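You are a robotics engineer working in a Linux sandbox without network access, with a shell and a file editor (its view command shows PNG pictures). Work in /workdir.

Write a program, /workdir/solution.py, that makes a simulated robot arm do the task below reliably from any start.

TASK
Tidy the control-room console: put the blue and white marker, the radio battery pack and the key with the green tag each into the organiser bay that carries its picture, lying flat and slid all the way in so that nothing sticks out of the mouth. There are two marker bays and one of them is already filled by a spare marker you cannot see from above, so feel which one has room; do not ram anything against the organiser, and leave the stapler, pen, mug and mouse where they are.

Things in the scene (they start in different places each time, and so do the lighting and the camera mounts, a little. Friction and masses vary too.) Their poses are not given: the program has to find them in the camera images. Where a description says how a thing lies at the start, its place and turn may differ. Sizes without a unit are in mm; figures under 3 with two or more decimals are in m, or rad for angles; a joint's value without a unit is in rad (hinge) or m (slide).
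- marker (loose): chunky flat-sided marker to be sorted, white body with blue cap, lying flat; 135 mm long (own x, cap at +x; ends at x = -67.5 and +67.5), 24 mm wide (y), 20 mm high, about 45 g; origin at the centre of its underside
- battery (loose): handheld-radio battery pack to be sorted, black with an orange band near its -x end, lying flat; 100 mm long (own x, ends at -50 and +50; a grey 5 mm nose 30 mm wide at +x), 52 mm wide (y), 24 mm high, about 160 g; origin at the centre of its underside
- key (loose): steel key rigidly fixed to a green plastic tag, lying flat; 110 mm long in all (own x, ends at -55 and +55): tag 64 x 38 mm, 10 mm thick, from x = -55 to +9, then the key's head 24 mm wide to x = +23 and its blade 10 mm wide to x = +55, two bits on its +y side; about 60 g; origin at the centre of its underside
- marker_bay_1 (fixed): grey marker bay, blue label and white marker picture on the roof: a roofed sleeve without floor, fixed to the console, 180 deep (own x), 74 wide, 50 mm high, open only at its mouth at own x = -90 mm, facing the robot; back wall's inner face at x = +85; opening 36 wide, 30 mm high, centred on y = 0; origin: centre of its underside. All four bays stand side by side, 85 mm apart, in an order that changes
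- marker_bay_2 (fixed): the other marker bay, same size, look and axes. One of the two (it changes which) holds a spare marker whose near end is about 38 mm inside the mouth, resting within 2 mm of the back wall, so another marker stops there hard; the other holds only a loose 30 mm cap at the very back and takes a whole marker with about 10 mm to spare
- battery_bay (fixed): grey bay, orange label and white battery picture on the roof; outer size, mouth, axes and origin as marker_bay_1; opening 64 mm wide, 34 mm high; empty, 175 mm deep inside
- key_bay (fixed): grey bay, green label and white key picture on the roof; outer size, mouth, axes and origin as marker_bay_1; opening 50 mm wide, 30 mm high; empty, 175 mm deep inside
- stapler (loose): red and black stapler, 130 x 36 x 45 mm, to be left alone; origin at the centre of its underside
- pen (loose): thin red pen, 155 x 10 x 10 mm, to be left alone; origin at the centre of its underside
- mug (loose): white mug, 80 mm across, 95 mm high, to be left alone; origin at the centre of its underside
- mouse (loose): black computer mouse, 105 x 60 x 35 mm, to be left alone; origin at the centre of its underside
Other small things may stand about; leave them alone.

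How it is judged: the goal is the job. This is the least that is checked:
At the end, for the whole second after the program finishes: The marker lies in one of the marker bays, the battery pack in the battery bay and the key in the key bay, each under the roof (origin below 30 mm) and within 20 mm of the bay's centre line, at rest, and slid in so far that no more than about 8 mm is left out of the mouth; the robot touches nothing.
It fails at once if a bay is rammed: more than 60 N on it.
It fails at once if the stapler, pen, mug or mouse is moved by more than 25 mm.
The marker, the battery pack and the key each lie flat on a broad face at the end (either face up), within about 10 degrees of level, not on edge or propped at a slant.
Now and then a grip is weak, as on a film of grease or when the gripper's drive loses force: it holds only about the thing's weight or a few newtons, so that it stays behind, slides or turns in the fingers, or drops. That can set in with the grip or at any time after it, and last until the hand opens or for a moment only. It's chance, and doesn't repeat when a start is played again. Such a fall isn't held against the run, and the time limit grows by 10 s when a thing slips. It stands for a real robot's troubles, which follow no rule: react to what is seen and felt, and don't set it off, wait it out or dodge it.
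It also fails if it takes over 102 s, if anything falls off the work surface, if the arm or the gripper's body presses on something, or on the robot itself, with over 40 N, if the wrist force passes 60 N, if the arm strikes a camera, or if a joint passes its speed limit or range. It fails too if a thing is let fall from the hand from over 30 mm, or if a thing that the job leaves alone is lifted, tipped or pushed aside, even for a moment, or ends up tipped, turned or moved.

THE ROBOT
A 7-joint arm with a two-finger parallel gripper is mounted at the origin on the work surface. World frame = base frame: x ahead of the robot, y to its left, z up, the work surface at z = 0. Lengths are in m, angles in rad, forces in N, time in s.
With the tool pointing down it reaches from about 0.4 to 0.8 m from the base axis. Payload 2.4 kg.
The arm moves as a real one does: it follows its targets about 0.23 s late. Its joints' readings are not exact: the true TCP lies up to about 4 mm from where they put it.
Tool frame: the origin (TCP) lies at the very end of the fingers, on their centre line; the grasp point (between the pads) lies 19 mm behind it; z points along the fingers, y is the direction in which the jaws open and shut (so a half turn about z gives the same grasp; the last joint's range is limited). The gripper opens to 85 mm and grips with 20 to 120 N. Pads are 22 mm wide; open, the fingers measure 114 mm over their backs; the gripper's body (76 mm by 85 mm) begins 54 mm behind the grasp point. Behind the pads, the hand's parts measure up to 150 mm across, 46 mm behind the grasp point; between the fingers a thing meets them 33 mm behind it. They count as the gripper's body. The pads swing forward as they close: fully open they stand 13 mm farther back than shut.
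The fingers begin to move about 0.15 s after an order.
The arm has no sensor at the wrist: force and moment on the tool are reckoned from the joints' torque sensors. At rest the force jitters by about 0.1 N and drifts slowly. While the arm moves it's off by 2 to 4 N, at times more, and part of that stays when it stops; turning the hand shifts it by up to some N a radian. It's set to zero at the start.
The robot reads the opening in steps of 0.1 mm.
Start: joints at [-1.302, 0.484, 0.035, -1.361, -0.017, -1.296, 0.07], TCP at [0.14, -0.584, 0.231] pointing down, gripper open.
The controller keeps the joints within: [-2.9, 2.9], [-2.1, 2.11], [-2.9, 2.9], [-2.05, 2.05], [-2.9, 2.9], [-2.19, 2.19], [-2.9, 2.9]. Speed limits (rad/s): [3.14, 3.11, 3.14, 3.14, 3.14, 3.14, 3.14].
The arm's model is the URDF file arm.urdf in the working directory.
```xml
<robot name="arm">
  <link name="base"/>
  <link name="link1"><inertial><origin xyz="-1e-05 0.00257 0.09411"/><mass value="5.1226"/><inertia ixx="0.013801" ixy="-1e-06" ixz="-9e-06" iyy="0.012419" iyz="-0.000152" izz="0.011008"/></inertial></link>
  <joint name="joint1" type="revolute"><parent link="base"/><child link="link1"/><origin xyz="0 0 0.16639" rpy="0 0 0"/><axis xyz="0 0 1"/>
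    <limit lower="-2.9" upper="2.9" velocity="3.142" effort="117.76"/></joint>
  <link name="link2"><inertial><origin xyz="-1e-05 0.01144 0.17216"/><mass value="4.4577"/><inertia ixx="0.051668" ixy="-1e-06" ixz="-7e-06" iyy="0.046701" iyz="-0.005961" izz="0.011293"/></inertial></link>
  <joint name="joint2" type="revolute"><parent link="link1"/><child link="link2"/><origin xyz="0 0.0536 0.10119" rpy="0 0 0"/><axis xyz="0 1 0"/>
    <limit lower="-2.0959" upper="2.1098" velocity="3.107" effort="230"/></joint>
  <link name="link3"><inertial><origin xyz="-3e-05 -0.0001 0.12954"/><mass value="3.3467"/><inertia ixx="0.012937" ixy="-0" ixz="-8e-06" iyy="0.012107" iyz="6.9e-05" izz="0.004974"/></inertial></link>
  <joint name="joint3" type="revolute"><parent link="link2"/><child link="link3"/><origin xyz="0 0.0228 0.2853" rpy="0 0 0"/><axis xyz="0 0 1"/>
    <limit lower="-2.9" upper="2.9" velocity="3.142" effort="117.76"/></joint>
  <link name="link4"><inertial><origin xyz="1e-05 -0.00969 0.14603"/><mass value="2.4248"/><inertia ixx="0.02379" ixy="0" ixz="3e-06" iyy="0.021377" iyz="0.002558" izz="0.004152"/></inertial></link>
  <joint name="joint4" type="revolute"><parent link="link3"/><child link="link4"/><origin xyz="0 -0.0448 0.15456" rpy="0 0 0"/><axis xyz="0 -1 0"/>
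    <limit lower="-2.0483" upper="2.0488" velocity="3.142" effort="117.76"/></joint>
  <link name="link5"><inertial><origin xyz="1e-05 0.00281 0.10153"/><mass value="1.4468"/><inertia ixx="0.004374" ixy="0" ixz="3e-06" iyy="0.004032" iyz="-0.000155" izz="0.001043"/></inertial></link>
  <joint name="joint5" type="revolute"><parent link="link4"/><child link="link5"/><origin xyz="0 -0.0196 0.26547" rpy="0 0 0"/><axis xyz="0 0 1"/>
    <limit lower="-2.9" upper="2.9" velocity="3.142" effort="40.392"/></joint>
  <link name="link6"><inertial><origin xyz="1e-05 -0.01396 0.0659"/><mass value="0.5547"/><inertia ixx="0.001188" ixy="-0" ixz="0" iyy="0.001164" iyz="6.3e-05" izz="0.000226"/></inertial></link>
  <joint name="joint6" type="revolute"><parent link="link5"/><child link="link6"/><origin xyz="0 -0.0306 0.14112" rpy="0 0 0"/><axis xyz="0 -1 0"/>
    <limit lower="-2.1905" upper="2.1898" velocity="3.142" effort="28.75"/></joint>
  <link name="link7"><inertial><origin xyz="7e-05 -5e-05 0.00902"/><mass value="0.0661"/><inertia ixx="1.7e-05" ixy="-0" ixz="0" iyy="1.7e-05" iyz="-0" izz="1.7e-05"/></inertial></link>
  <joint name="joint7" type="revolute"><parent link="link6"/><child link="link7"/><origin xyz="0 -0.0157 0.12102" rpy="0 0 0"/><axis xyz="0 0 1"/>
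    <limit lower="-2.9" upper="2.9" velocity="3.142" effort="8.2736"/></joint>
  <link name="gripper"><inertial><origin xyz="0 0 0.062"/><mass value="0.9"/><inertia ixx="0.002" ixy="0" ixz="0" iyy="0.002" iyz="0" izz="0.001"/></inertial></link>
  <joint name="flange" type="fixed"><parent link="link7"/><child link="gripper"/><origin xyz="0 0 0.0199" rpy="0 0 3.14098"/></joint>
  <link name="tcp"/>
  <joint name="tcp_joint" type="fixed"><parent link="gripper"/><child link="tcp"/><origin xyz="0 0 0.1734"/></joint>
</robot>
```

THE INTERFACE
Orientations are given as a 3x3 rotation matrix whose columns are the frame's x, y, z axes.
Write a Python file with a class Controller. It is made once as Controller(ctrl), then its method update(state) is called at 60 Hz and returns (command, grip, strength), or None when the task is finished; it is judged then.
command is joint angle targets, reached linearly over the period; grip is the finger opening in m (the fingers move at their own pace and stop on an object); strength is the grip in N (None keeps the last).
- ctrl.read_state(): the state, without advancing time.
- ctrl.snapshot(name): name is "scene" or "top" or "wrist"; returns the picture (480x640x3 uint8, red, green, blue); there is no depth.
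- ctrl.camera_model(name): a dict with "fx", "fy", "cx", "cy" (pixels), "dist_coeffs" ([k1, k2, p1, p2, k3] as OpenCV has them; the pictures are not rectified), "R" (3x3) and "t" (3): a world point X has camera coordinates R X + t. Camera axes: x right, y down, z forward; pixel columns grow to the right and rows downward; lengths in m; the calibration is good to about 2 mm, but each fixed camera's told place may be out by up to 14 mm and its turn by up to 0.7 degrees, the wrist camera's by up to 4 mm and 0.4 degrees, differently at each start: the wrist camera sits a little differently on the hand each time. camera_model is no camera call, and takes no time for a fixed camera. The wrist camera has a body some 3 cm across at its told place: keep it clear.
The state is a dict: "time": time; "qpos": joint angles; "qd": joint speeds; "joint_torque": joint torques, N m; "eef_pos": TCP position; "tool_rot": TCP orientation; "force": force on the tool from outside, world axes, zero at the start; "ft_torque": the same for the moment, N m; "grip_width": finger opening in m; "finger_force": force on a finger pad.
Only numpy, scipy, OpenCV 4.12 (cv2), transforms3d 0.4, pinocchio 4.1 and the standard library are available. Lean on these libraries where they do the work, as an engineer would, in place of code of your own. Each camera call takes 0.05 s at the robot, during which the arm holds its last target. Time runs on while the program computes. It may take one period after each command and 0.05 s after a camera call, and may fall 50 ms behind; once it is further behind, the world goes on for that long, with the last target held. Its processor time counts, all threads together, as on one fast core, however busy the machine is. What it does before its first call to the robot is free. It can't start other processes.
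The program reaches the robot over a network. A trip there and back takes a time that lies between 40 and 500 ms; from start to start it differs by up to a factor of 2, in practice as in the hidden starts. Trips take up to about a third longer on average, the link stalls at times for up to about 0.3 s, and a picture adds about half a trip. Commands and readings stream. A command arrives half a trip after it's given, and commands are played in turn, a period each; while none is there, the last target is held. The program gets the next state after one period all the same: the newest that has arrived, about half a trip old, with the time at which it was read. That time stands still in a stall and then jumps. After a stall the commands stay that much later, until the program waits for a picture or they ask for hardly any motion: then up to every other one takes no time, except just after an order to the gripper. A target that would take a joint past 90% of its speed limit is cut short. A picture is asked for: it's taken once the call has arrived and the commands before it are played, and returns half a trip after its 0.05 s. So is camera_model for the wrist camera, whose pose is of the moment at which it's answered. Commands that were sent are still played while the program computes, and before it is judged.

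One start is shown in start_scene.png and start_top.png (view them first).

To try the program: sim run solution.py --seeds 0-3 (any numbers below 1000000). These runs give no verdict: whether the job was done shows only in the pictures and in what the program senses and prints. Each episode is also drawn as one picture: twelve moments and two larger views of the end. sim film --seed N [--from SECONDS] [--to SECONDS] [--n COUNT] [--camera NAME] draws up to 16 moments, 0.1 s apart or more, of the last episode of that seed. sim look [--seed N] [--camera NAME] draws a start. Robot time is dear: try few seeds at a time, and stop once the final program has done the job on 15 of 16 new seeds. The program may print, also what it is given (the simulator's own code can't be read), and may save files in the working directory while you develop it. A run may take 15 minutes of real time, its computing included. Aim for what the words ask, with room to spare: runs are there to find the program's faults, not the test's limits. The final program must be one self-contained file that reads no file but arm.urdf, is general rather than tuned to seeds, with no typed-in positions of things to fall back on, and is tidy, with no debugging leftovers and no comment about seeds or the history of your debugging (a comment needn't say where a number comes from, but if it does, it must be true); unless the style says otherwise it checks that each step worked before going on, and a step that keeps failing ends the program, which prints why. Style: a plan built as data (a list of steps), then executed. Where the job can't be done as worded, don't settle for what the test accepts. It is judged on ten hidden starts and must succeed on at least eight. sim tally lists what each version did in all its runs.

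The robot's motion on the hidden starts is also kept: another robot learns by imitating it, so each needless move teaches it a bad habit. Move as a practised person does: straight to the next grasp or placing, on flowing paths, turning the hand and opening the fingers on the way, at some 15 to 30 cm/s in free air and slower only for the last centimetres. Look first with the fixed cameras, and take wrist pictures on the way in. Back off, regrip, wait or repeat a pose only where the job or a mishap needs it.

View /workdir/start_scene.png

View /workdir/start_top.png

```bash
cd /workdir; ls -la; sim --help; sim run --help; sim look --help; sim film --help; nproc; python3 -V; python3 -c "import cv2,pinocchio;print(cv2.__version__)"; python3 -c "import matplotlib"
```

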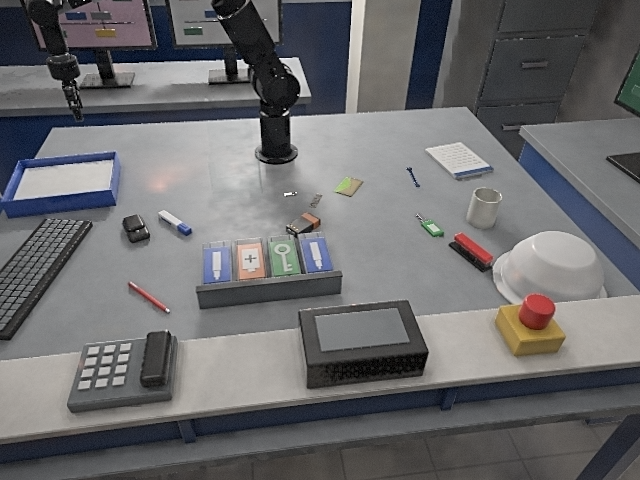

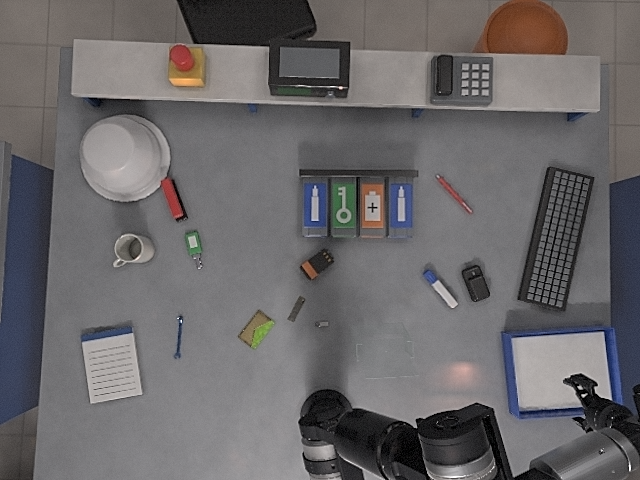

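```text
total 884
drwxr-xr-x  3 agent agent   4096 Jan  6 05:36 .
drwxr-xr-x 23 root  root    4096 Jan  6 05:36 ..
-rw-r--r--  1 agent agent   3470 Jan  1  1970 arm.urdf
drwxr-xr-x  2 agent agent   4096 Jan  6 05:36 pics
-rw-r--r--  1 agent agent 443720 Jan  1  1970 start_scene.png
-rw-r--r--  1 agent agent 441817 Jan  1  1970 start_top.png
usage: sim [-h] {run,look,film,tally} ...

positional arguments:
  {run,look,film,tally}

options:
  -h, --help            show this help message and exit
usage: sim run [-h] [--seeds SEEDS] [--film] program

positional arguments:
  program

options:
  -h, --help     show this help message and exit
  --seeds SEEDS
  --film
usage: sim look [-h] [--seed SEED] [--camera CAMERA]

options:
  -h, --help       show this help message and exit
  --seed SEED
  --camera CAMERA
usage: sim film [-h] [--seed SEED] [--from START] [--to STOP] [--n N]
                [--camera CAMERA]

options:
  -h, --help       show this help message and exit
  --seed SEED
  --from START
  --to STOP
  --n N
  --camera CAMERA
4
Python 3.13.15
4.12.0
Traceback (most recent call last):
  File "<string>", line 1, in <module>
    import matplotlib
ModuleNotFoundError: No module named 'matplotlib'
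```

```bash
cd /workdir; for s in 1 2 3; do sim look --seed $s --camera top; done; sim look --seed 1 --camera wrist; sim look --seed 1; ls pics; sim tally
```

```text
picture: /workdir/pics/look_1.png
picture: /workdir/pics/look_2.png
picture: /workdir/pics/look_3.png
picture: /workdir/pics/look_4.png
picture: /workdir/pics/look_5.png
look_1.png
look_2.png
look_3.png
look_4.png
look_5.png
no runs yet
```

View /workdir/pics/look_1.png

View /workdir/pics/look_2.png

View /workdir/pics/look_3.png

View /workdir/pics/look_4.png

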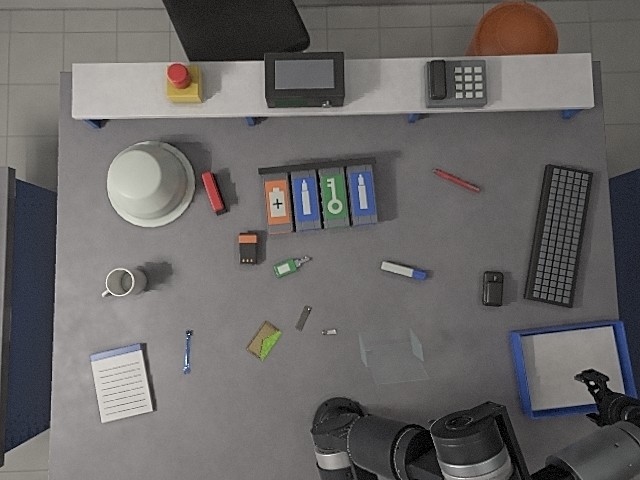

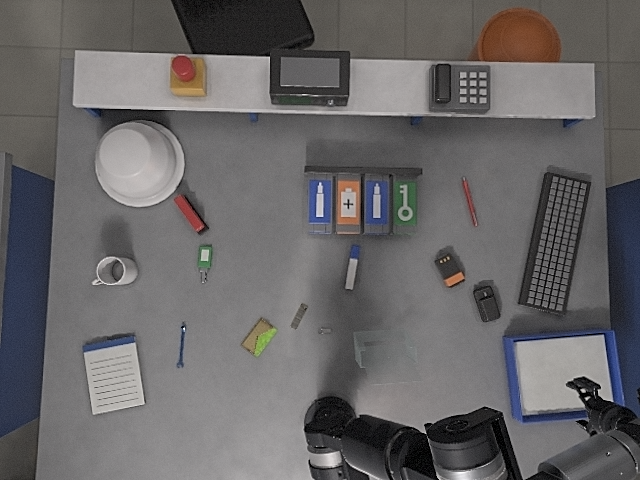

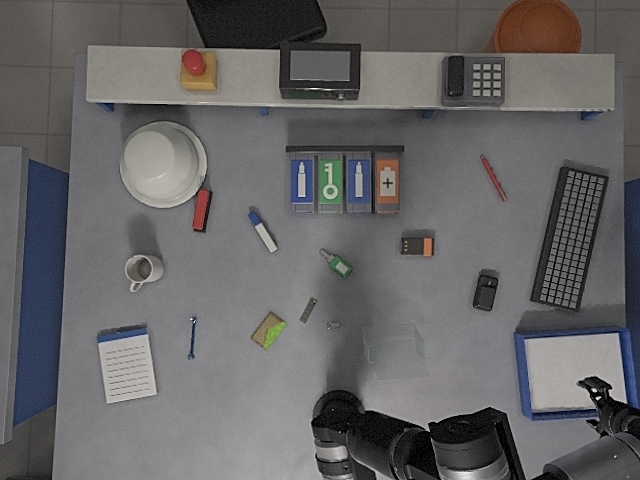

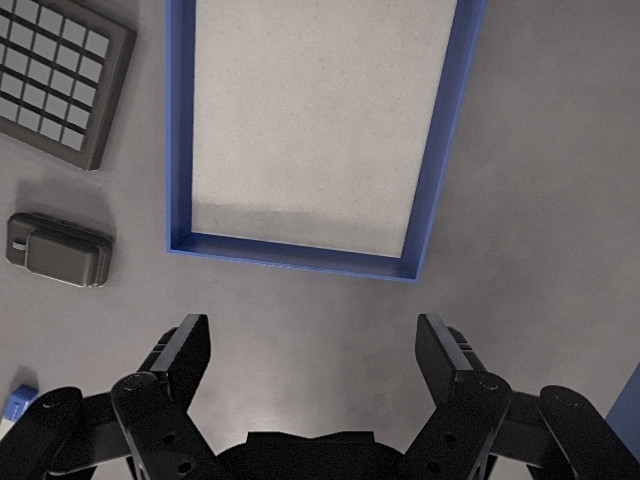

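```bash
cd /workdir; mkdir -p data; cat > dump.py <<'E'
import numpy as np, pickle, time, os
class Controller:
    def __init__(s, ctrl):
        d={}
        st=ctrl.read_state(); d['state']=st
        for n in ['top','scene','wrist']:
            d[n]=ctrl.snapshot(n); d[n+'_m']=ctrl.camera_model(n)
            print(n,ctrl.read_state()['time'])
        k=len([f for f in os.listdir('data') if f.startswith('d_')])
        pickle.dump(d,open('data/d_%d_%d.pkl'%(k,time.time()*1000%1e6),'wb'))
        np.set_printoptions(precision=4,suppress=True)
        print(st)
        for n in ['top','scene','wrist']:
            m=d[n+'_m'];print(n,m,-np.array(m['R']).T@m['t'])
        m=d['wrist_m'];R=np.array(st['tool_rot'])
        print('rel',R.T@np.array(m['R']).T,R.T@(-np.array(m['R']).T@m['t']-st['eef_pos']))
    def update(s,st): return None
E
sim run dump.py --seeds 0-1; ls data
```

```text
seed 0: ran (2.02 s)
  peaks (forces smoothed over 0.04 s; joint_speed as a share of its limit): {'wrist_N': 0.03, 'joint_speed': 0.0}
  printed:
    top 0.15
    scene 0.375
    wrist 0.6667
    {'time': 0.0, 'qpos': array([-1.3023,  0.4845,  0.0354, -1.3611, -0.017 , -1.2965,  0.0701]), 'qd': array([-0.0024, -0.0011, -0.0017,  0.0001,  0.0011,  0.0035,  0.0006]), 'joint_torque': array([ -0.0106, -39.1308,  -1.5007,  16.6234,  -0.6121,  -0.0033,
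             0.0103]), 'eef_pos': array([ 0.1396, -0.5835,  0.2312]), 'tool_rot': array([[ 0.2328, -0.9725,  0.    ],
           [-0.9725, -0.2328,  0.0002],
           [-0.0002, -0.0001, -1.    ]]), 'force': array([0., 0., 0.]), 'ft_torque': array([-0.0015, -0.001 , -0.0022]), 'finger_force': 0.0, 'grip_width': 0.08540999999999999}
    top {'fx': 441.76991832736604, 'fy': 441.76991832736604, 'cx': 313.73108240596355, 'cy': 244.20756172108102, 'dist_coeffs': array([0.0265, 0.    , 0.    , 0.    , 0.    ]), 'R': array([[-0.013 , -0.9999,  0.001 ],
           [-0.9976,  0.0129, -0.0681],
           [ 0.068 , -0.0019, -0.9977]]), 't': array([0.0649, 0.5391, 1.3011])} [0.4502 0.0604 1.3347]
    scene {'fx': 471.21568502484, 'fy': 471.21568502484, 'cx': 309.21664882137077, 'cy': 236.63003014083066, 'dist_coeffs': array([0.0409, 0.    , 0.    , 0.    , 0.    ]), 'R': array([[ 0.1633,  0.9865,  0.0098],
           [ 0.6445, -0.0991, -0.7582],
           [-0.747 ,  0.1301, -0.652 ]]), 't': array([-0.16  , -0.2962,  1.7259])} [ 1.5063 -0.096   0.9022]
    wrist {'fx': 358.0960475757135, 'fy': 358.0960475757135, 'cx': 316.35793654797163, 'cy': 240.53316864934948, 'dist_coeffs': array([0.002, 0.   , 0.   , 0.   , 0.   ]), 'R': array([[-0.9727, -0.2321, -0.0004],
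           [-0.2202,  0.9224,  0.3172],
           [-0.0732,  0.3086, -0.9484]]), 't': array([0.002 , 0.5276, 0.5711])} [ 0.1599 -0.6625  0.3742]
    rel [[-0.0007 -0.9484 -0.317 ]
     [ 1.     -0.0006 -0.0005]
     [ 0.0003 -0.317   0.9484]] [ 0.0815 -0.0013 -0.143 ]
seed 1: ran (2.1 s)
  peaks (forces smoothed over 0.04 s; joint_speed as a share of its limit): {'wrist_N': 0.03, 'joint_speed': 0.0}
  printed:
    top 0.1667
    scene 0.3833
    wrist 0.7417
    {'time': 0.0, 'qpos': array([-1.3023,  0.4845,  0.0354, -1.3611, -0.017 , -1.2965,  0.0701]), 'qd': array([-0.0021, -0.0003,  0.0028,  0.0022,  0.0014,  0.0017,  0.0013]), 'joint_torque': array([ -0.0091, -39.1197,  -1.4954,  16.6366,  -0.6022,   0.001 ,
             0.0101]), 'eef_pos': array([ 0.1396, -0.5835,  0.2312]), 'tool_rot': array([[ 0.2328, -0.9725,  0.    ],
           [-0.9725, -0.2328,  0.0002],
           [-0.0002, -0.0001, -1.    ]]), 'force': array([0., 0., 0.]), 'ft_torque': array([ 0.0022, -0.0051,  0.0015]), 'finger_force': 0.0, 'grip_width': 0.08540999999999999}
    top {'fx': 441.76991832736604, 'fy': 441.76991832736604, 'cx': 313.73108240596355, 'cy': 244.20756172108102, 'dist_coeffs': array([0.0265, 0.    , 0.    , 0.    , 0.    ]), 'R': array([[-0.0199, -0.9998, -0.0081],
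           [-0.9968,  0.0204, -0.0772],
           [ 0.0773,  0.0065, -0.997 ]]), 't': array([0.0933, 0.5241, 1.3122])} [0.4228 0.074  1.3494]
    scene {'fx': 471.21568502484, 'fy': 471.21568502484, 'cx': 309.21664882137077, 'cy': 236.63003014083066, 'dist_coeffs': array([0.0409, 0.    , 0.    , 0.    , 0.    ]), 'R': array([[ 0.1854,  0.9826,  0.0115],
           [ 0.6305, -0.11  , -0.7683],
           [-0.7537,  0.1497, -0.64  ]]), 't': array([-0.1772, -0.3085,  1.7051])} [ 1.5125 -0.1151  0.8562]
    wrist {'fx': 358.0960475757135, 'fy': 358.0960475757135, 'cx': 316.35793654797163, 'cy': 240.53316864934948, 'dist_coeffs': array([0.002, 0.   , 0.   , 0.   , 0.   ]), 'R': array([[-0.9727, -0.2321, -0.0004],
           [-0.2202,  0.9224,  0.3172],
           [-0.0732,  0.3086, -0.9484]]), 't': array([0.002 , 0.5276, 0.5711])} [ 0.1599 -0.6625  0.3742]
    rel [[-0.0007 -0.9484 -0.317 ]
     [ 1.     -0.0006 -0.0005]
     [ 0.0003 -0.317   0.9484]] [ 0.0815 -0.0013 -0.143 ]
2 run
d_0_808855.pkl
d_1_809429.pkl
```

```bash
cd /workdir; cat > util.py <<'E'
import numpy as np, cv2, pickle, glob
def proj(m,P):
    P=np.asarray(P,float); X=P@np.array(m['R']).T+m['t']; x=X[...,0]/X[...,2]; y=X[...,1]/X[...,2]
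    k=1+m['dist_coeffs'][0]*(x*x+y*y)
    return np.stack([m['fx']*x*k+m['cx'],m['fy']*y*k+m['cy']],-1)
def rect(img,m,z,x0,x1,y0,y1,res):
    xs=np.arange(x1,x0,-res); ys=np.arange(y1,y0,-res)
    X,Y=np.meshgrid(xs,ys,indexing='ij'); uv=proj(m,np.stack([X,Y,np.full_like(X,z)],-1)).astype(np.float32)
    return cv2.remap(img,uv[...,0],uv[...,1],cv2.INTER_CUBIC)
def save(n,im): cv2.imwrite(n,im[...,::-1])
E
python3 -c "
from util import *
o=[]
for f in sorted(glob.glob('data/d_*')):
    d=pickle.load(open(f,'rb')); o.append(rect(d['top'],d['top_m'],0.05,0.3,0.85,-0.6,0.6,0.001))
save('pics/a.png',np.vstack(o))
"
for s in 4 5 6 7 8 9 10 11 12 13 14 15; do sim look --seed $s --camera top; done
python3 -c "
import cv2,numpy as np
I=[cv2.imread('pics/look_%d.png'%i)[120:390,90:540] for i in range(6,18)]
cv2.imwrite('pics/b.png',np.vstack([np.hstack(I[i:i+3]) for i in range(0,12,3)]))"
```

View /workdir/pics/a.png

View /workdir/pics/b.png

```text
picture: /workdir/pics/look_6.png
picture: /workdir/pics/look_7.png
picture: /workdir/pics/look_8.png
picture: /workdir/pics/look_9.png
picture: /workdir/pics/look_10.png
picture: /workdir/pics/look_11.png
picture: /workdir/pics/look_12.png
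picture: /workdir/pics/look_13.png
picture: /workdir/pics/look_14.png
picture: /workdir/pics/look_15.png
picture: /workdir/pics/look_16.png
picture: /workdir/pics/look_17.png
```

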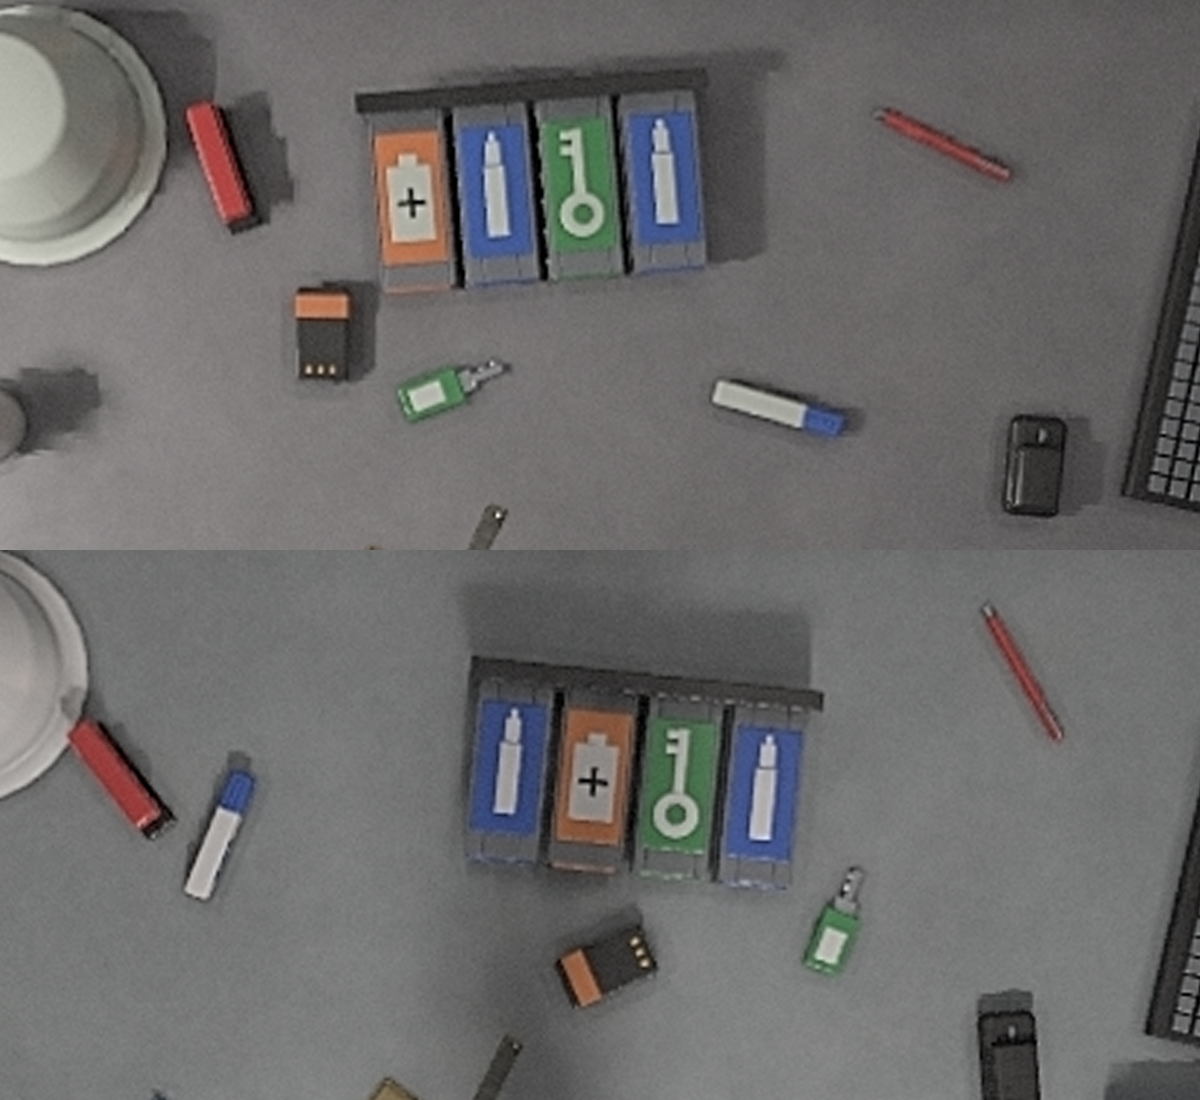

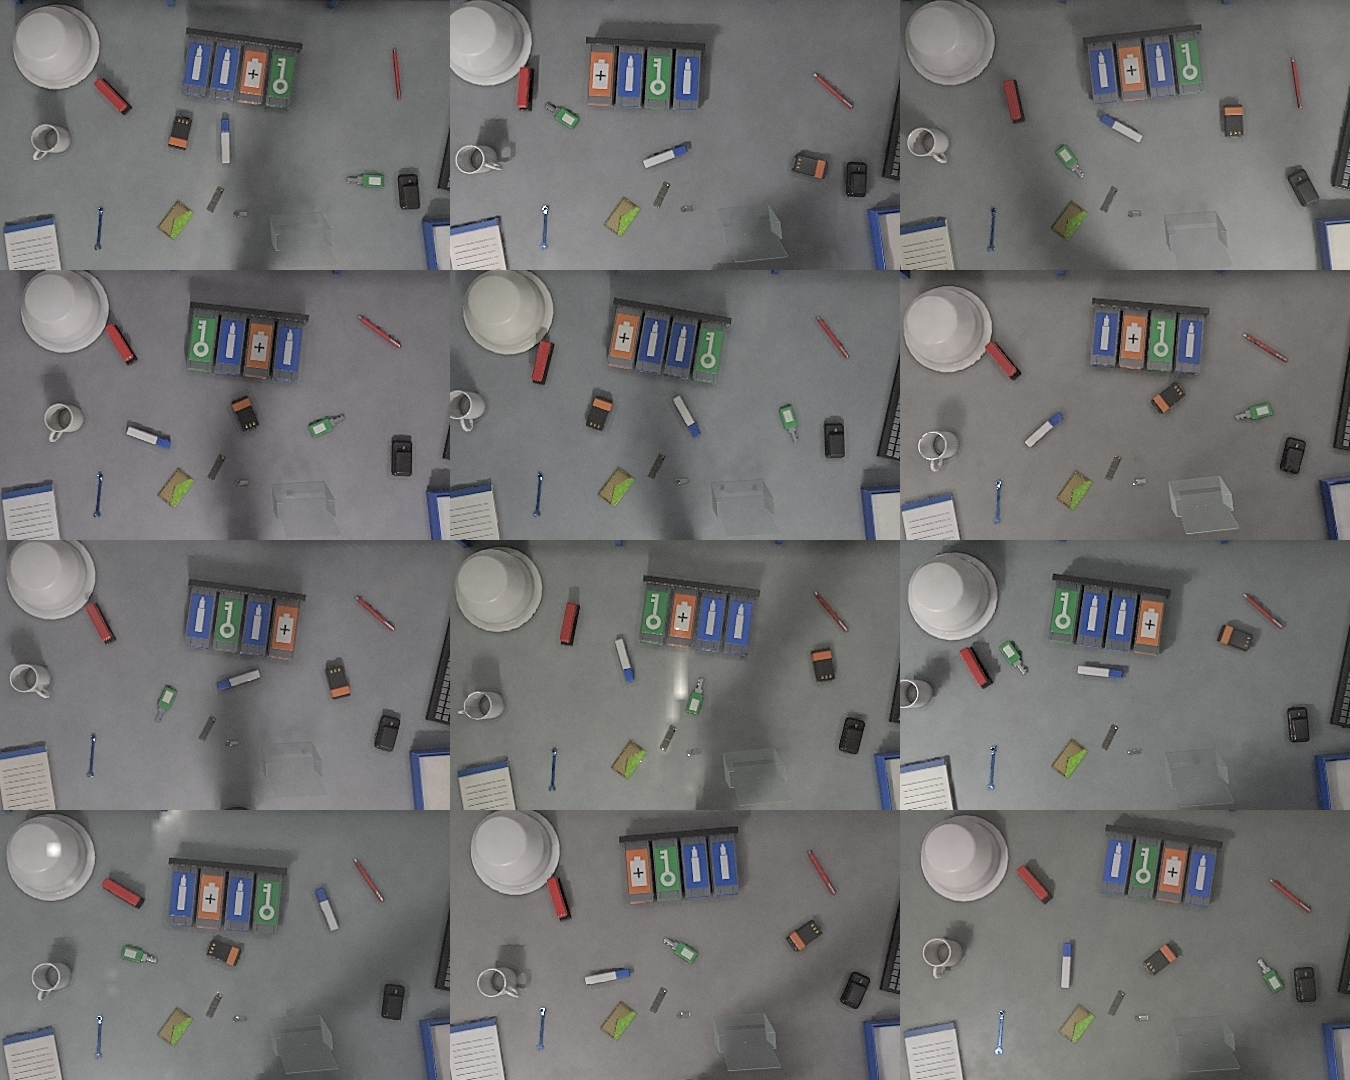

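```bash
cd /workdir; cat > kin.py <<'E'
import numpy as np, pinocchio as pin
from scipy.spatial.transform import Rotation as Ro
M=pin.buildModelFromUrdf('arm.urdf'); D=M.createData(); F=M.getFrameId('tcp')
LO=np.array([-2.9,-2.09,-2.9,-2.04,-2.9,-2.18,-2.9]);HI=-LO
def fk(q):
    pin.framesForwardKinematics(M,D,q); T=D.oMf[F]; return T.translation.copy(),T.rotation.copy()
def rot(yaw,tilt=0): return Ro.from_euler('z',yaw).as_matrix()@Ro.from_euler('y',-tilt).as_matrix()@np.diag([1,-1,-1.])
def ik(p,R,q,n=30):
    q=q.copy()
    for i in range(n):
        a,B=fk(q); e=np.r_[p-a,pin.log3(R@B.T)]
        J=pin.computeFrameJacobian(M,D,q,F,pin.LOCAL_WORLD_ALIGNED)
        Jp=J.T@np.linalg.inv(J@J.T+1e-6*np.eye(6)); z=np.zeros(7); z[2]=-0.1*q[2]
        q=np.clip(q+Jp@e+z-Jp@(J@z),LO,HI)
    return q,np.linalg.norm(e)
q0=np.array([-1.302, 0.484, 0.035, -1.361, -0.017, -1.296, 0.07])
E
python3 -c "
from kin import *
np.set_printoptions(precision=3,suppress=True)
q=q0.copy();q[0]=0
for t in [-20,-10,0,10,15,20,25]:
  for x in np.arange(0.6,0.3,-0.002):
    q1,e=ik(np.array([x,0,0.003]),rot(0,np.radians(t)),q)
    if e>1e-4: break
  print(t,x,q1)
"
cat > ex.py <<'E'
import numpy as np, pickle, sys
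sys.path.insert(0,'/workdir')
exec(open('kin.py').read())
class Controller:
    def __init__(s,c):
        s.c=c; s.log=[]; s.pics=[]; s.q=c.read_state()['qpos'].copy(); s.g=0.085; s.gen=s.run(); s.p=fk(s.q)[0]; s.a=np.array([-1.336,0])
    def snap(s,n='wrist'):
        im=s.c.snapshot(n); st=s.c.read_state(); m=s.c.camera_model(n); s.pics.append(dict(im=im,st=st,m=m,g=s.g,n=n))
    def mv(s,p,yaw,tilt,T,w=0.6):
        p=np.array(p);a=np.array([yaw,tilt]);N=int(T*60)
        for i in range(1,N+1):
            u=i/N;u=u**3*(10-15*u+6*u*u)
            s.q,e=ik(s.p+(p-s.p)*u,rot(*(s.a+(a-s.a)*u)),s.q,2); yield
        s.p=p;s.a=a
        for i in range(int(w*60)): yield
    def run(s):
        s.snap('top'); s.snap()
        yield from s.mv([0.45,-0.25,0.10],-0.3,0,2.5); s.snap()
        s.g=0.06
        yield from s.mv([0.45,0,0.10],0.4,0,1.5); s.snap()
        s.g=0.04
        yield from s.mv([0.46,0.39,0.10],-0.3,0,2); s.snap()
        s.g=0.0
        yield from s.mv([0.50,0.0,0.10],0,0,2); s.snap()
        yield from s.mv([0.50,-0.08,0.05],0,0.2,1); s.snap(); s.snap('scene')
        yield from s.mv([0.49,-0.12,0.012],0,0,1); s.snap()
        for i in range(200):
            s.p=s.p-[0,0,0.006/60]; s.q,e=ik(s.p,rot(0),s.q,2); yield
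            if i==30: f0=s.st['force'][2]
            if i>30 and s.st['force'][2]-f0>5: break
        for i in range(40): yield
        yield from s.mv([0.49,-0.12,0.03],0,0,0.5)
        pickle.dump((s.log,s.pics),open('data/ex.pkl','wb'))
    def update(s,st):
        s.st=st
        try: next(s.gen)
        except StopIteration: return None
        s.log.append((st,s.q.copy(),s.g))
        return s.q,s.g,30
E
sim run ex.py --seeds 0
```

```text
-20 0.33399999999999974 [ 0.087  0.544 -0.012 -2.04   0.041 -0.905  0.046]
-10 0.3859999999999998 [ 0.09   0.513 -0.015 -2.04   0.03  -0.762  0.053]
0 0.43999999999999984 [ 0.095  0.503 -0.021 -2.04   0.018 -0.597  0.063]
10 0.4939999999999999 [ 0.106  0.516 -0.034 -2.04   0.008 -0.409  0.072]
15 0.5219999999999999 [ 0.112  0.532 -0.042 -2.04   0.003 -0.309  0.077]
20 0.5459999999999999 [ 0.126  0.551 -0.058 -2.04   0.013 -0.199  0.07 ]
25 0.572 [ 0.136  0.578 -0.07  -2.04   0.027 -0.089  0.06 ]
seed 0: ran (21.62 s)
  peaks (forces smoothed over 0.04 s; joint_speed as a share of its limit): {'wrist_N': 28.79, 'joint_speed': 0.39}
seed 0 drawn, picture: /workdir/pics/film_3_0.png
1 run
```

```bash
cd /workdir; python3 -c "
from util import *
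np.set_printoptions(precision=4,suppress=True,linewidth=160)
L,P=pickle.load(open('data/ex.pkl','rb'))
I=[p['im'] for p in P[2:] if p['n']=='wrist']
save('pics/a.png',np.vstack([np.hstack(I[i:i+2]) for i in range(0,6,2)]))
from kin import *
for st,q,g in L[::12]: print(round(st['time'],3),fk(q)[0],st['eef_pos'],st['force'],g,round(st['grip_width'],4))
print()
for st,q,g in L[-190:-40:3]: print(round(st['time'],3),fk(q)[0],st['eef_pos'],st['force'])
"
```

View /workdir/pics/a.png

```text
0.0 [ 0.1397 -0.5835  0.2312] [ 0.1396 -0.5835  0.2312] [0. 0. 0.] 0.085 0.0854
0.667 [ 0.1414 -0.5816  0.2305] [ 0.1397 -0.5835  0.2313] [-0.1562 -0.1035 -0.1333] 0.085 0.0854
0.867 [ 0.1507 -0.5716  0.2266] [ 0.1397 -0.583   0.2323] [-0.0419  0.1253 -0.1216] 0.085 0.085
1.067 [ 0.1707 -0.5501  0.2181] [ 0.1446 -0.579   0.2292] [-0.0157 -0.2677  0.0245] 0.085 0.085
1.275 [ 0.2018 -0.5167  0.205 ] [ 0.1584 -0.5638  0.2229] [-0.9518 -0.8355  1.1821] 0.085 0.085
1.467 [ 0.2418 -0.4738  0.188 ] [ 0.1801 -0.5399  0.2139] [-1.7147  0.0101 -0.1636] 0.085 0.085
1.675 [ 0.2871 -0.4251  0.1689] [ 0.2159 -0.5026  0.1992] [-3.3504  1.0941 -1.1387] 0.085 0.085
1.867 [ 0.3332 -0.3755  0.1494] [ 0.2559 -0.4603  0.1826] [-4.1431  0.9297 -1.284 ] 0.085 0.085
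2.075 [ 0.3754 -0.3302  0.1315] [ 0.3031 -0.41    0.1628] [-6.1837 -0.641  -1.0805] 0.085 0.085
2.267 [ 0.4098 -0.2932  0.117 ] [ 0.3458 -0.3644  0.1459] [-7.8378 -0.5617 -0.1184] 0.085 0.085
2.475 [ 0.4336 -0.2677  0.1069] [ 0.3867 -0.3199  0.1287] [-6.9191 -1.3741 -1.0528] 0.085 0.085
2.667 [ 0.4462 -0.2541  0.1016] [ 0.416  -0.2864  0.1156] [-7.2761 -1.1603 -0.999 ] 0.085 0.085
2.875 [ 0.4499 -0.2501  0.1   ] [ 0.436  -0.2633  0.1061] [-7.9651 -2.3715 -0.8978] 0.085 0.085
3.058 [ 0.45 -0.25  0.1 ] [ 0.4455 -0.2542  0.102 ] [-6.008  -1.4771 -1.4329] 0.085 0.085
3.267 [ 0.45 -0.25  0.1 ] [ 0.4488 -0.2511  0.1005] [-6.9884 -2.711  -0.6643] 0.085 0.085
3.475 [ 0.45 -0.25  0.1 ] [ 0.4496 -0.2505  0.1002] [-7.8613 -2.6347 -0.5058] 0.085 0.085
3.967 [ 0.45  -0.249  0.1  ] [ 0.45 -0.25  0.1 ] [-8.1583 -2.6131 -0.8723] 0.06 0.085
4.175 [ 0.45   -0.2333  0.1   ] [ 0.4501 -0.2498  0.1   ] [-8.2677 -2.4073 -0.858 ] 0.06 0.0784
4.375 [ 0.45   -0.1933  0.1   ] [ 0.4504 -0.2436  0.0995] [-8.5866 -3.366  -1.9987] 0.06 0.0601
4.575 [ 0.45   -0.1354  0.1   ] [ 0.4499 -0.2185  0.0998] [-8.6458 -3.7112 -1.2721] 0.06 0.0601
4.767 [ 0.45   -0.0746  0.1   ] [ 0.4509 -0.1743  0.1001] [-9.4388 -4.8975 -1.2644] 0.06 0.0601
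4.967 [ 0.45   -0.0274  0.1   ] [ 0.4514 -0.1166  0.1003] [-10.7384  -5.4457  -1.1204] 0.06 0.0601
5.175 [ 0.45   -0.0038  0.1   ] [ 0.4513 -0.0592  0.1004] [-11.6587  -7.1628   0.3806] 0.06 0.0601
5.367 [ 0.45 -0.    0.1 ] [ 0.451  -0.021   0.1003] [-10.6023  -6.0658  -0.1846] 0.06 0.0601
5.567 [ 0.45 -0.    0.1 ] [ 0.45   -0.0041  0.1005] [-10.1008  -7.9956  -1.0452] 0.06 0.0601
5.775 [ 0.45 -0.    0.1 ] [ 0.4492 -0.0012  0.1   ] [-10.0732  -8.2079  -0.9946] 0.06 0.0601
5.967 [0.45 0.   0.1 ] [ 0.4497 -0.0006  0.1   ] [-9.8945 -8.3319 -1.0402] 0.04 0.0601
6.458 [0.4501 0.0042 0.1   ] [ 0.45 -0.    0.1 ] [-9.7634 -7.9055 -1.3777] 0.04 0.0601
6.658 [0.4506 0.0252 0.1   ] [0.4501 0.0012 0.1   ] [-9.7334 -7.5598 -1.1581] 0.04 0.0403
6.85 [0.4517 0.068  0.1   ] [0.4505 0.0113 0.1   ] [-10.5275  -7.209   -1.9046] 0.04 0.04
7.058 [0.4533 0.1295 0.1   ] [0.452  0.0405 0.1001] [-11.2296  -7.479   -0.6552] 0.04 0.04
7.25 [0.4552 0.2011 0.1   ] [0.4539 0.0859 0.1002] [-9.3532 -7.5036 -2.7096] 0.04 0.04
7.45 [0.457  0.2718 0.1   ] [0.4563 0.1493 0.1003] [-8.9786 -7.0961 -2.2257] 0.04 0.04
7.642 [0.4585 0.3306 0.1   ] [0.4585 0.2169 0.1004] [-8.7518 -4.0555 -1.2336] 0.04 0.04
7.858 [0.4595 0.3698 0.1   ] [0.4597 0.2896 0.1002] [-7.5518 -3.8489  0.5698] 0.04 0.04
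8.058 [0.4599 0.3874 0.1   ] [0.4597 0.3424 0.0998] [-7.506  -2.0873 -0.6078] 0.04 0.04
8.242 [0.46 0.39 0.1 ] [0.4598 0.3725 0.0996] [-9.3643 -3.2581  0.0616] 0.04 0.04
8.458 [0.46 0.39 0.1 ] [0.4598 0.3866 0.0997] [-8.8628 -2.8651  0.2138] 0.04 0.04
8.658 [0.46 0.39 0.1 ] [0.4602 0.3889 0.1001] [-8.6917 -2.9784 -0.2565] 0.04 0.04
8.85 [0.46 0.39 0.1 ] [0.4602 0.3895 0.1001] [-8.4707 -2.6995 -0.2511] 0.0 0.04
9.35 [0.4604 0.3858 0.1   ] [0.46 0.39 0.1 ] [-8.6075 -3.028  -0.0543] 0.0 0.04
9.542 [0.4626 0.3648 0.1   ] [0.46   0.3898 0.1   ] [-8.4504 -2.8165 -0.1747] 0.0 0.0204
9.75 [0.467 0.322 0.1  ] [0.4602 0.3825 0.0994] [-8.6766 -3.1717 -0.4737] 0.0 0.0
9.942 [0.4733 0.2605 0.1   ] [0.4629 0.361  0.0998] [-8.5238 -2.3471  0.6321] 0.0 0.0
10.142 [0.4806 0.1889 0.1   ] [0.468  0.3186 0.1001] [-7.4719 -0.748  -0.5144] 0.0 0.0
10.35 [0.4879 0.1182 0.1   ] [0.4752 0.2558 0.1003] [-9.5139 -2.9623 -0.2637] 0.0 0.0
10.55 [0.4939 0.0594 0.1   ] [0.4829 0.186  0.1005] [-9.5465 -2.6115  0.0737] 0.0 0.0
10.742 [0.4979 0.0202 0.1   ] [0.4894 0.1203 0.1005] [-9.3724 -2.5942 -0.4704] 0.0 0.0
10.95 [0.4997 0.0026 0.1   ] [0.4946 0.06   0.1005] [-8.5623 -3.7783 -2.0366] 0.0 0.0
11.15 [ 0.5 -0.   0.1] [0.4975 0.022  0.1004] [-10.4462  -4.5225  -1.4572] 0.0 0.0
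11.35 [ 0.5 -0.   0.1] [0.4984 0.0047 0.1002] [-11.4839  -3.8479  -1.8689] 0.0 0.0
11.542 [ 0.5 -0.   0.1] [0.4997 0.0014 0.1004] [-10.4428  -3.5944  -1.6014] 0.0 0.0
11.75 [ 0.5 -0.   0.1] [0.5    0.0006 0.1001] [-10.2832  -3.7194  -1.381 ] 0.0 0.0
12.25 [ 0.5    -0.0057  0.0964] [0.5 0.  0.1] [-9.8013 -3.5141 -1.6348] 0.0 0.0
12.45 [ 0.5    -0.0277  0.0827] [ 0.5013 -0.0015  0.0991] [-9.8044 -3.3111 -1.278 ] 0.0 0.0
12.65 [ 0.5    -0.0569  0.0645] [ 0.5009 -0.0131  0.0902] [-8.8879 -2.9748 -0.8085] 0.0 0.0
12.842 [ 0.5    -0.0763  0.0523] [ 0.5009 -0.0363  0.0758] [-8.8524 -3.939  -0.7711] 0.0 0.0
13.042 [ 0.5  -0.08  0.05] [ 0.5001 -0.0628  0.0612] [-8.5092 -4.8778 -1.6807] 0.0 0.0
13.25 [ 0.5  -0.08  0.05] [ 0.4997 -0.0769  0.0529] [-9.8195 -4.6538 -2.4038] 0.0 0.0
13.442 [ 0.5  -0.08  0.05] [ 0.5003 -0.0793  0.0509] [-11.1057  -4.2315  -1.8349] 0.0 0.0
13.65 [ 0.5  -0.08  0.05] [ 0.5002 -0.0796  0.0503] [-10.929   -4.5354  -1.8863] 0.0 0.0
14.342 [ 0.4993 -0.0829  0.0473] [ 0.5  -0.08  0.05] [-10.9282  -4.2139  -1.6303] 0.0 0.0
14.55 [ 0.4965 -0.0939  0.0368] [ 0.4987 -0.0807  0.0485] [-11.2724  -4.4891  -1.696 ] 0.0 0.0
14.742 [ 0.4929 -0.1084  0.023 ] [ 0.4979 -0.0864  0.0434] [-9.9594 -3.992  -2.0672] 0.0 0.0
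14.942 [ 0.4905 -0.1182  0.0137] [ 0.4954 -0.0987  0.0319] [-8.927  -3.9021 -1.5518] 0.0 0.0
15.142 [ 0.49  -0.12   0.012] [ 0.4924 -0.1111  0.0197] [-11.1582  -4.3736  -0.3588] 0.0 0.0
15.342 [ 0.49  -0.12   0.012] [ 0.4907 -0.1174  0.0136] [-9.5895 -4.8282 -0.5192] 0.0 0.0
15.542 [ 0.49  -0.12   0.012] [ 0.4904 -0.1188  0.0125] [-10.1679  -5.1158  -0.6552] 0.0 0.0
15.75 [ 0.49   -0.12    0.0119] [ 0.4903 -0.1191  0.0122] [-9.315  -4.8103 -0.7355] 0.0 0.0
16.233 [ 0.49   -0.12    0.0107] [ 0.49  -0.12   0.012] [-9.8488 -4.1076 -0.7789] 0.0 0.0
16.4 [ 0.49   -0.12    0.0095] [ 0.4897 -0.12    0.0116] [-10.343   -4.3508  -0.6941] 0.0 0.0
16.625 [ 0.49   -0.12    0.0083] [ 0.4899 -0.1203  0.0105] [-9.8264 -3.9501 -0.9526] 0.0 0.0
16.833 [ 0.49   -0.12    0.0071] [ 0.4902 -0.1204  0.0096] [-9.8035 -3.8398 -1.2505] 0.0 0.0
17.033 [ 0.49   -0.12    0.0059] [ 0.4905 -0.1205  0.0086] [-9.6059 -4.4398 -0.7326] 0.0 0.0
17.233 [ 0.49   -0.12    0.0047] [ 0.4905 -0.1205  0.0074] [-9.6605 -4.5186 -0.5744] 0.0 0.0
17.433 [ 0.49   -0.12    0.0035] [ 0.4901 -0.1204  0.006 ] [-9.5307 -5.2289 -0.9322] 0.0 0.0
17.625 [ 0.49   -0.12    0.0023] [ 0.49   -0.1203  0.0048] [-10.2322  -5.7699  -1.9948] 0.0 0.0
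17.833 [ 0.49   -0.12    0.0011] [ 0.49   -0.12    0.0035] [-10.6266  -4.8954  -1.6445] 0.0 0.0
18.025 [ 0.49   -0.12   -0.0001] [ 0.49   -0.12    0.0024] [-9.7696 -5.0301 -1.1513] 0.0 0.0
18.233 [ 0.49   -0.12   -0.0013] [ 0.49   -0.12    0.0011] [-10.0194  -5.0829  -1.2552] 0.0 0.0
18.433 [ 0.49   -0.12   -0.0025] [ 0.49   -0.12   -0.0001] [-9.9449 -5.5483  1.0735] 0.0 0.0
18.625 [ 0.49   -0.12   -0.0025] [ 0.49   -0.12   -0.0002] [-12.6641  -3.2347  16.8859] 0.0 0.0
18.817 [ 0.49   -0.12   -0.0025] [ 0.49   -0.12   -0.0002] [-14.4794  -2.2772  24.9436] 0.0 0.0
19.033 [ 0.49   -0.12   -0.0025] [ 0.49   -0.12   -0.0002] [-14.9496  -2.1945  26.7208] 0.0 0.0
19.233 [ 0.49   -0.12    0.0015] [ 0.49   -0.12   -0.0002] [-15.0342  -2.0053  27.1738] 0.0 0.0
19.425 [ 0.49   -0.12    0.0232] [ 0.49   -0.12   -0.0002] [-13.8903  -2.6157  20.7176] 0.0 0.0
19.625 [ 0.49 -0.12  0.03] [ 0.4878 -0.1195  0.0077] [-8.8293 -3.6669 -0.8315] 0.0 0.0
19.833 [ 0.49 -0.12  0.03] [ 0.4904 -0.12    0.025 ] [-9.4491 -4.2879 -0.5727] 0.0 0.0
20.033 [ 0.49 -0.12  0.03] [ 0.4899 -0.1199  0.0288] [-9.5506 -3.8574 -0.4443] 0.0 0.0

17.05 [ 0.49   -0.12    0.0058] [ 0.4905 -0.1205  0.0085] [-9.5172 -4.3445 -0.6641]
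17.092 [ 0.49   -0.12    0.0055] [ 0.4906 -0.1205  0.0083] [-9.5184 -4.2198 -0.4043]
17.15 [ 0.49   -0.12    0.0052] [ 0.4907 -0.1205  0.0079] [-9.7454 -4.3521 -0.6026]
17.192 [ 0.49   -0.12    0.0049] [ 0.4906 -0.1205  0.0077] [-9.5054 -4.1696 -0.7537]
17.25 [ 0.49   -0.12    0.0046] [ 0.4904 -0.1205  0.0072] [-9.8957 -4.4561 -0.813 ]
17.3 [ 0.49   -0.12    0.0043] [ 0.4902 -0.1205  0.0069] [-9.53   -4.5727 -0.9047]
17.35 [ 0.49  -0.12   0.004] [ 0.4901 -0.1205  0.0065] [-9.4573 -4.8085 -0.8874]
17.392 [ 0.49   -0.12    0.0037] [ 0.4901 -0.1204  0.0062] [-9.28   -5.1919 -0.8612]
17.442 [ 0.49   -0.12    0.0034] [ 0.4901 -0.1204  0.0059] [-9.64   -5.4052 -0.9148]
17.483 [ 0.49   -0.12    0.0031] [ 0.49   -0.1204  0.0057] [-9.8157 -5.7234 -1.1569]
17.55 [ 0.49   -0.12    0.0028] [ 0.49   -0.1203  0.0053] [-9.8496 -5.8177 -1.4998]
17.592 [ 0.49   -0.12    0.0025] [ 0.49   -0.1203  0.005 ] [-10.085   -5.6571  -1.8252]
17.65 [ 0.49   -0.12    0.0022] [ 0.49   -0.1203  0.0046] [-10.21    -5.9328  -2.1379]
17.692 [ 0.49   -0.12    0.0019] [ 0.49   -0.1202  0.0044] [-10.3771  -5.6053  -1.9155]
17.75 [ 0.49   -0.12    0.0016] [ 0.49   -0.1201  0.004 ] [-10.5948  -5.2458  -1.8009]
17.792 [ 0.49   -0.12    0.0013] [ 0.49   -0.1201  0.0038] [-10.5671  -5.1161  -1.6317]
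17.833 [ 0.49  -0.12   0.001] [ 0.49   -0.12    0.0035] [-10.6266  -4.8954  -1.6445]
17.9 [ 0.49   -0.12    0.0007] [ 0.49   -0.12    0.0031] [-10.3979  -4.8123  -1.8851]
17.942 [ 0.49   -0.12    0.0004] [ 0.49   -0.12    0.0029] [-10.187   -4.9769  -1.5867]
17.992 [ 0.49   -0.12    0.0001] [ 0.49   -0.12    0.0026] [-10.1258  -4.9216  -1.2494]
18.05 [ 0.49   -0.12   -0.0002] [ 0.49   -0.12    0.0022] [-9.7289 -4.8855 -1.0795]
18.083 [ 0.49   -0.12   -0.0005] [ 0.49  -0.12   0.002] [-9.6872 -4.7125 -1.0381]
18.133 [ 0.49   -0.12   -0.0008] [ 0.49   -0.12    0.0017] [-9.6199 -4.6672 -1.1129]
18.192 [ 0.49   -0.12   -0.0011] [ 0.49   -0.12    0.0014] [-9.8724 -4.8742 -1.2967]
18.242 [ 0.49   -0.12   -0.0014] [ 0.49   -0.12    0.0011] [-10.1646  -5.009   -1.3677]
18.3 [ 0.49   -0.12   -0.0017] [ 0.49   -0.12    0.0007] [-9.4633 -5.1549 -1.2774]
18.35 [ 0.49  -0.12  -0.002] [ 0.49   -0.12    0.0004] [-9.7574 -5.4567 -1.5093]
18.392 [ 0.49   -0.12   -0.0023] [ 0.49   -0.12    0.0002] [-9.724  -5.5349 -1.1858]
18.442 [ 0.49   -0.12   -0.0025] [ 0.49   -0.12   -0.0001] [-10.7024  -5.1121   5.516 ]
18.5 [ 0.49   -0.12   -0.0025] [ 0.49   -0.12   -0.0001] [-11.2469  -4.8641   9.8198]
18.55 [ 0.49   -0.12   -0.0025] [ 0.49   -0.12   -0.0001] [-11.6219  -4.6053  10.6827]
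18.6 [ 0.49   -0.12   -0.0025] [ 0.49   -0.12   -0.0002] [-11.9474  -3.2306  15.1964]
18.65 [ 0.49   -0.12   -0.0025] [ 0.49   -0.12   -0.0002] [-12.8752  -3.1206  18.4251]
18.7 [ 0.49   -0.12   -0.0025] [ 0.49   -0.12   -0.0002] [-13.4521  -2.7604  21.3901]
18.75 [ 0.49   -0.12   -0.0025] [ 0.49   -0.12   -0.0002] [-14.0277  -2.5583  23.3172]
18.792 [ 0.49   -0.12   -0.0025] [ 0.49   -0.12   -0.0002] [-14.2652  -2.423   24.4248]
18.833 [ 0.49   -0.12   -0.0025] [ 0.49   -0.12   -0.0002] [-14.569   -2.2577  25.2759]
18.9 [ 0.49   -0.12   -0.0025] [ 0.49   -0.12   -0.0002] [-14.724   -2.2517  25.9789]
18.942 [ 0.49   -0.12   -0.0025] [ 0.49   -0.12   -0.0002] [-14.7772  -2.3038  26.3941]
18.992 [ 0.49   -0.12   -0.0025] [ 0.49   -0.12   -0.0002] [-14.918   -2.2188  26.6159]
19.05 [ 0.49   -0.12   -0.0025] [ 0.49   -0.12   -0.0002] [-14.8628  -2.1976  26.82  ]
19.092 [ 0.49   -0.12   -0.0025] [ 0.49   -0.12   -0.0002] [-14.9882  -2.2144  26.8593]
19.15 [ 0.49   -0.12   -0.0022] [ 0.49   -0.12   -0.0002] [-14.9118  -2.1281  26.9806]
19.192 [ 0.49   -0.12   -0.0006] [ 0.49   -0.12   -0.0002] [-15.038   -2.0919  27.0259]
19.25 [ 0.49   -0.12    0.0028] [ 0.49   -0.12   -0.0002] [-15.0248  -2.0666  27.1025]
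19.292 [ 0.49   -0.12    0.0078] [ 0.49   -0.12   -0.0002] [-15.0936  -2.1626  27.0312]
19.35 [ 0.49   -0.12    0.0138] [ 0.49   -0.12   -0.0002] [-15.0493  -2.0879  27.0174]
19.4 [ 0.49   -0.12    0.0197] [ 0.49   -0.12   -0.0002] [-15.0478  -2.2029  26.8187]
19.442 [ 0.49   -0.12    0.0247] [ 0.49   -0.12   -0.0001] [-12.3403  -3.51    11.9003]
19.5 [ 0.49   -0.12    0.0281] [ 0.49   -0.12    0.0005] [-8.9685 -5.4007 -1.3911]
```

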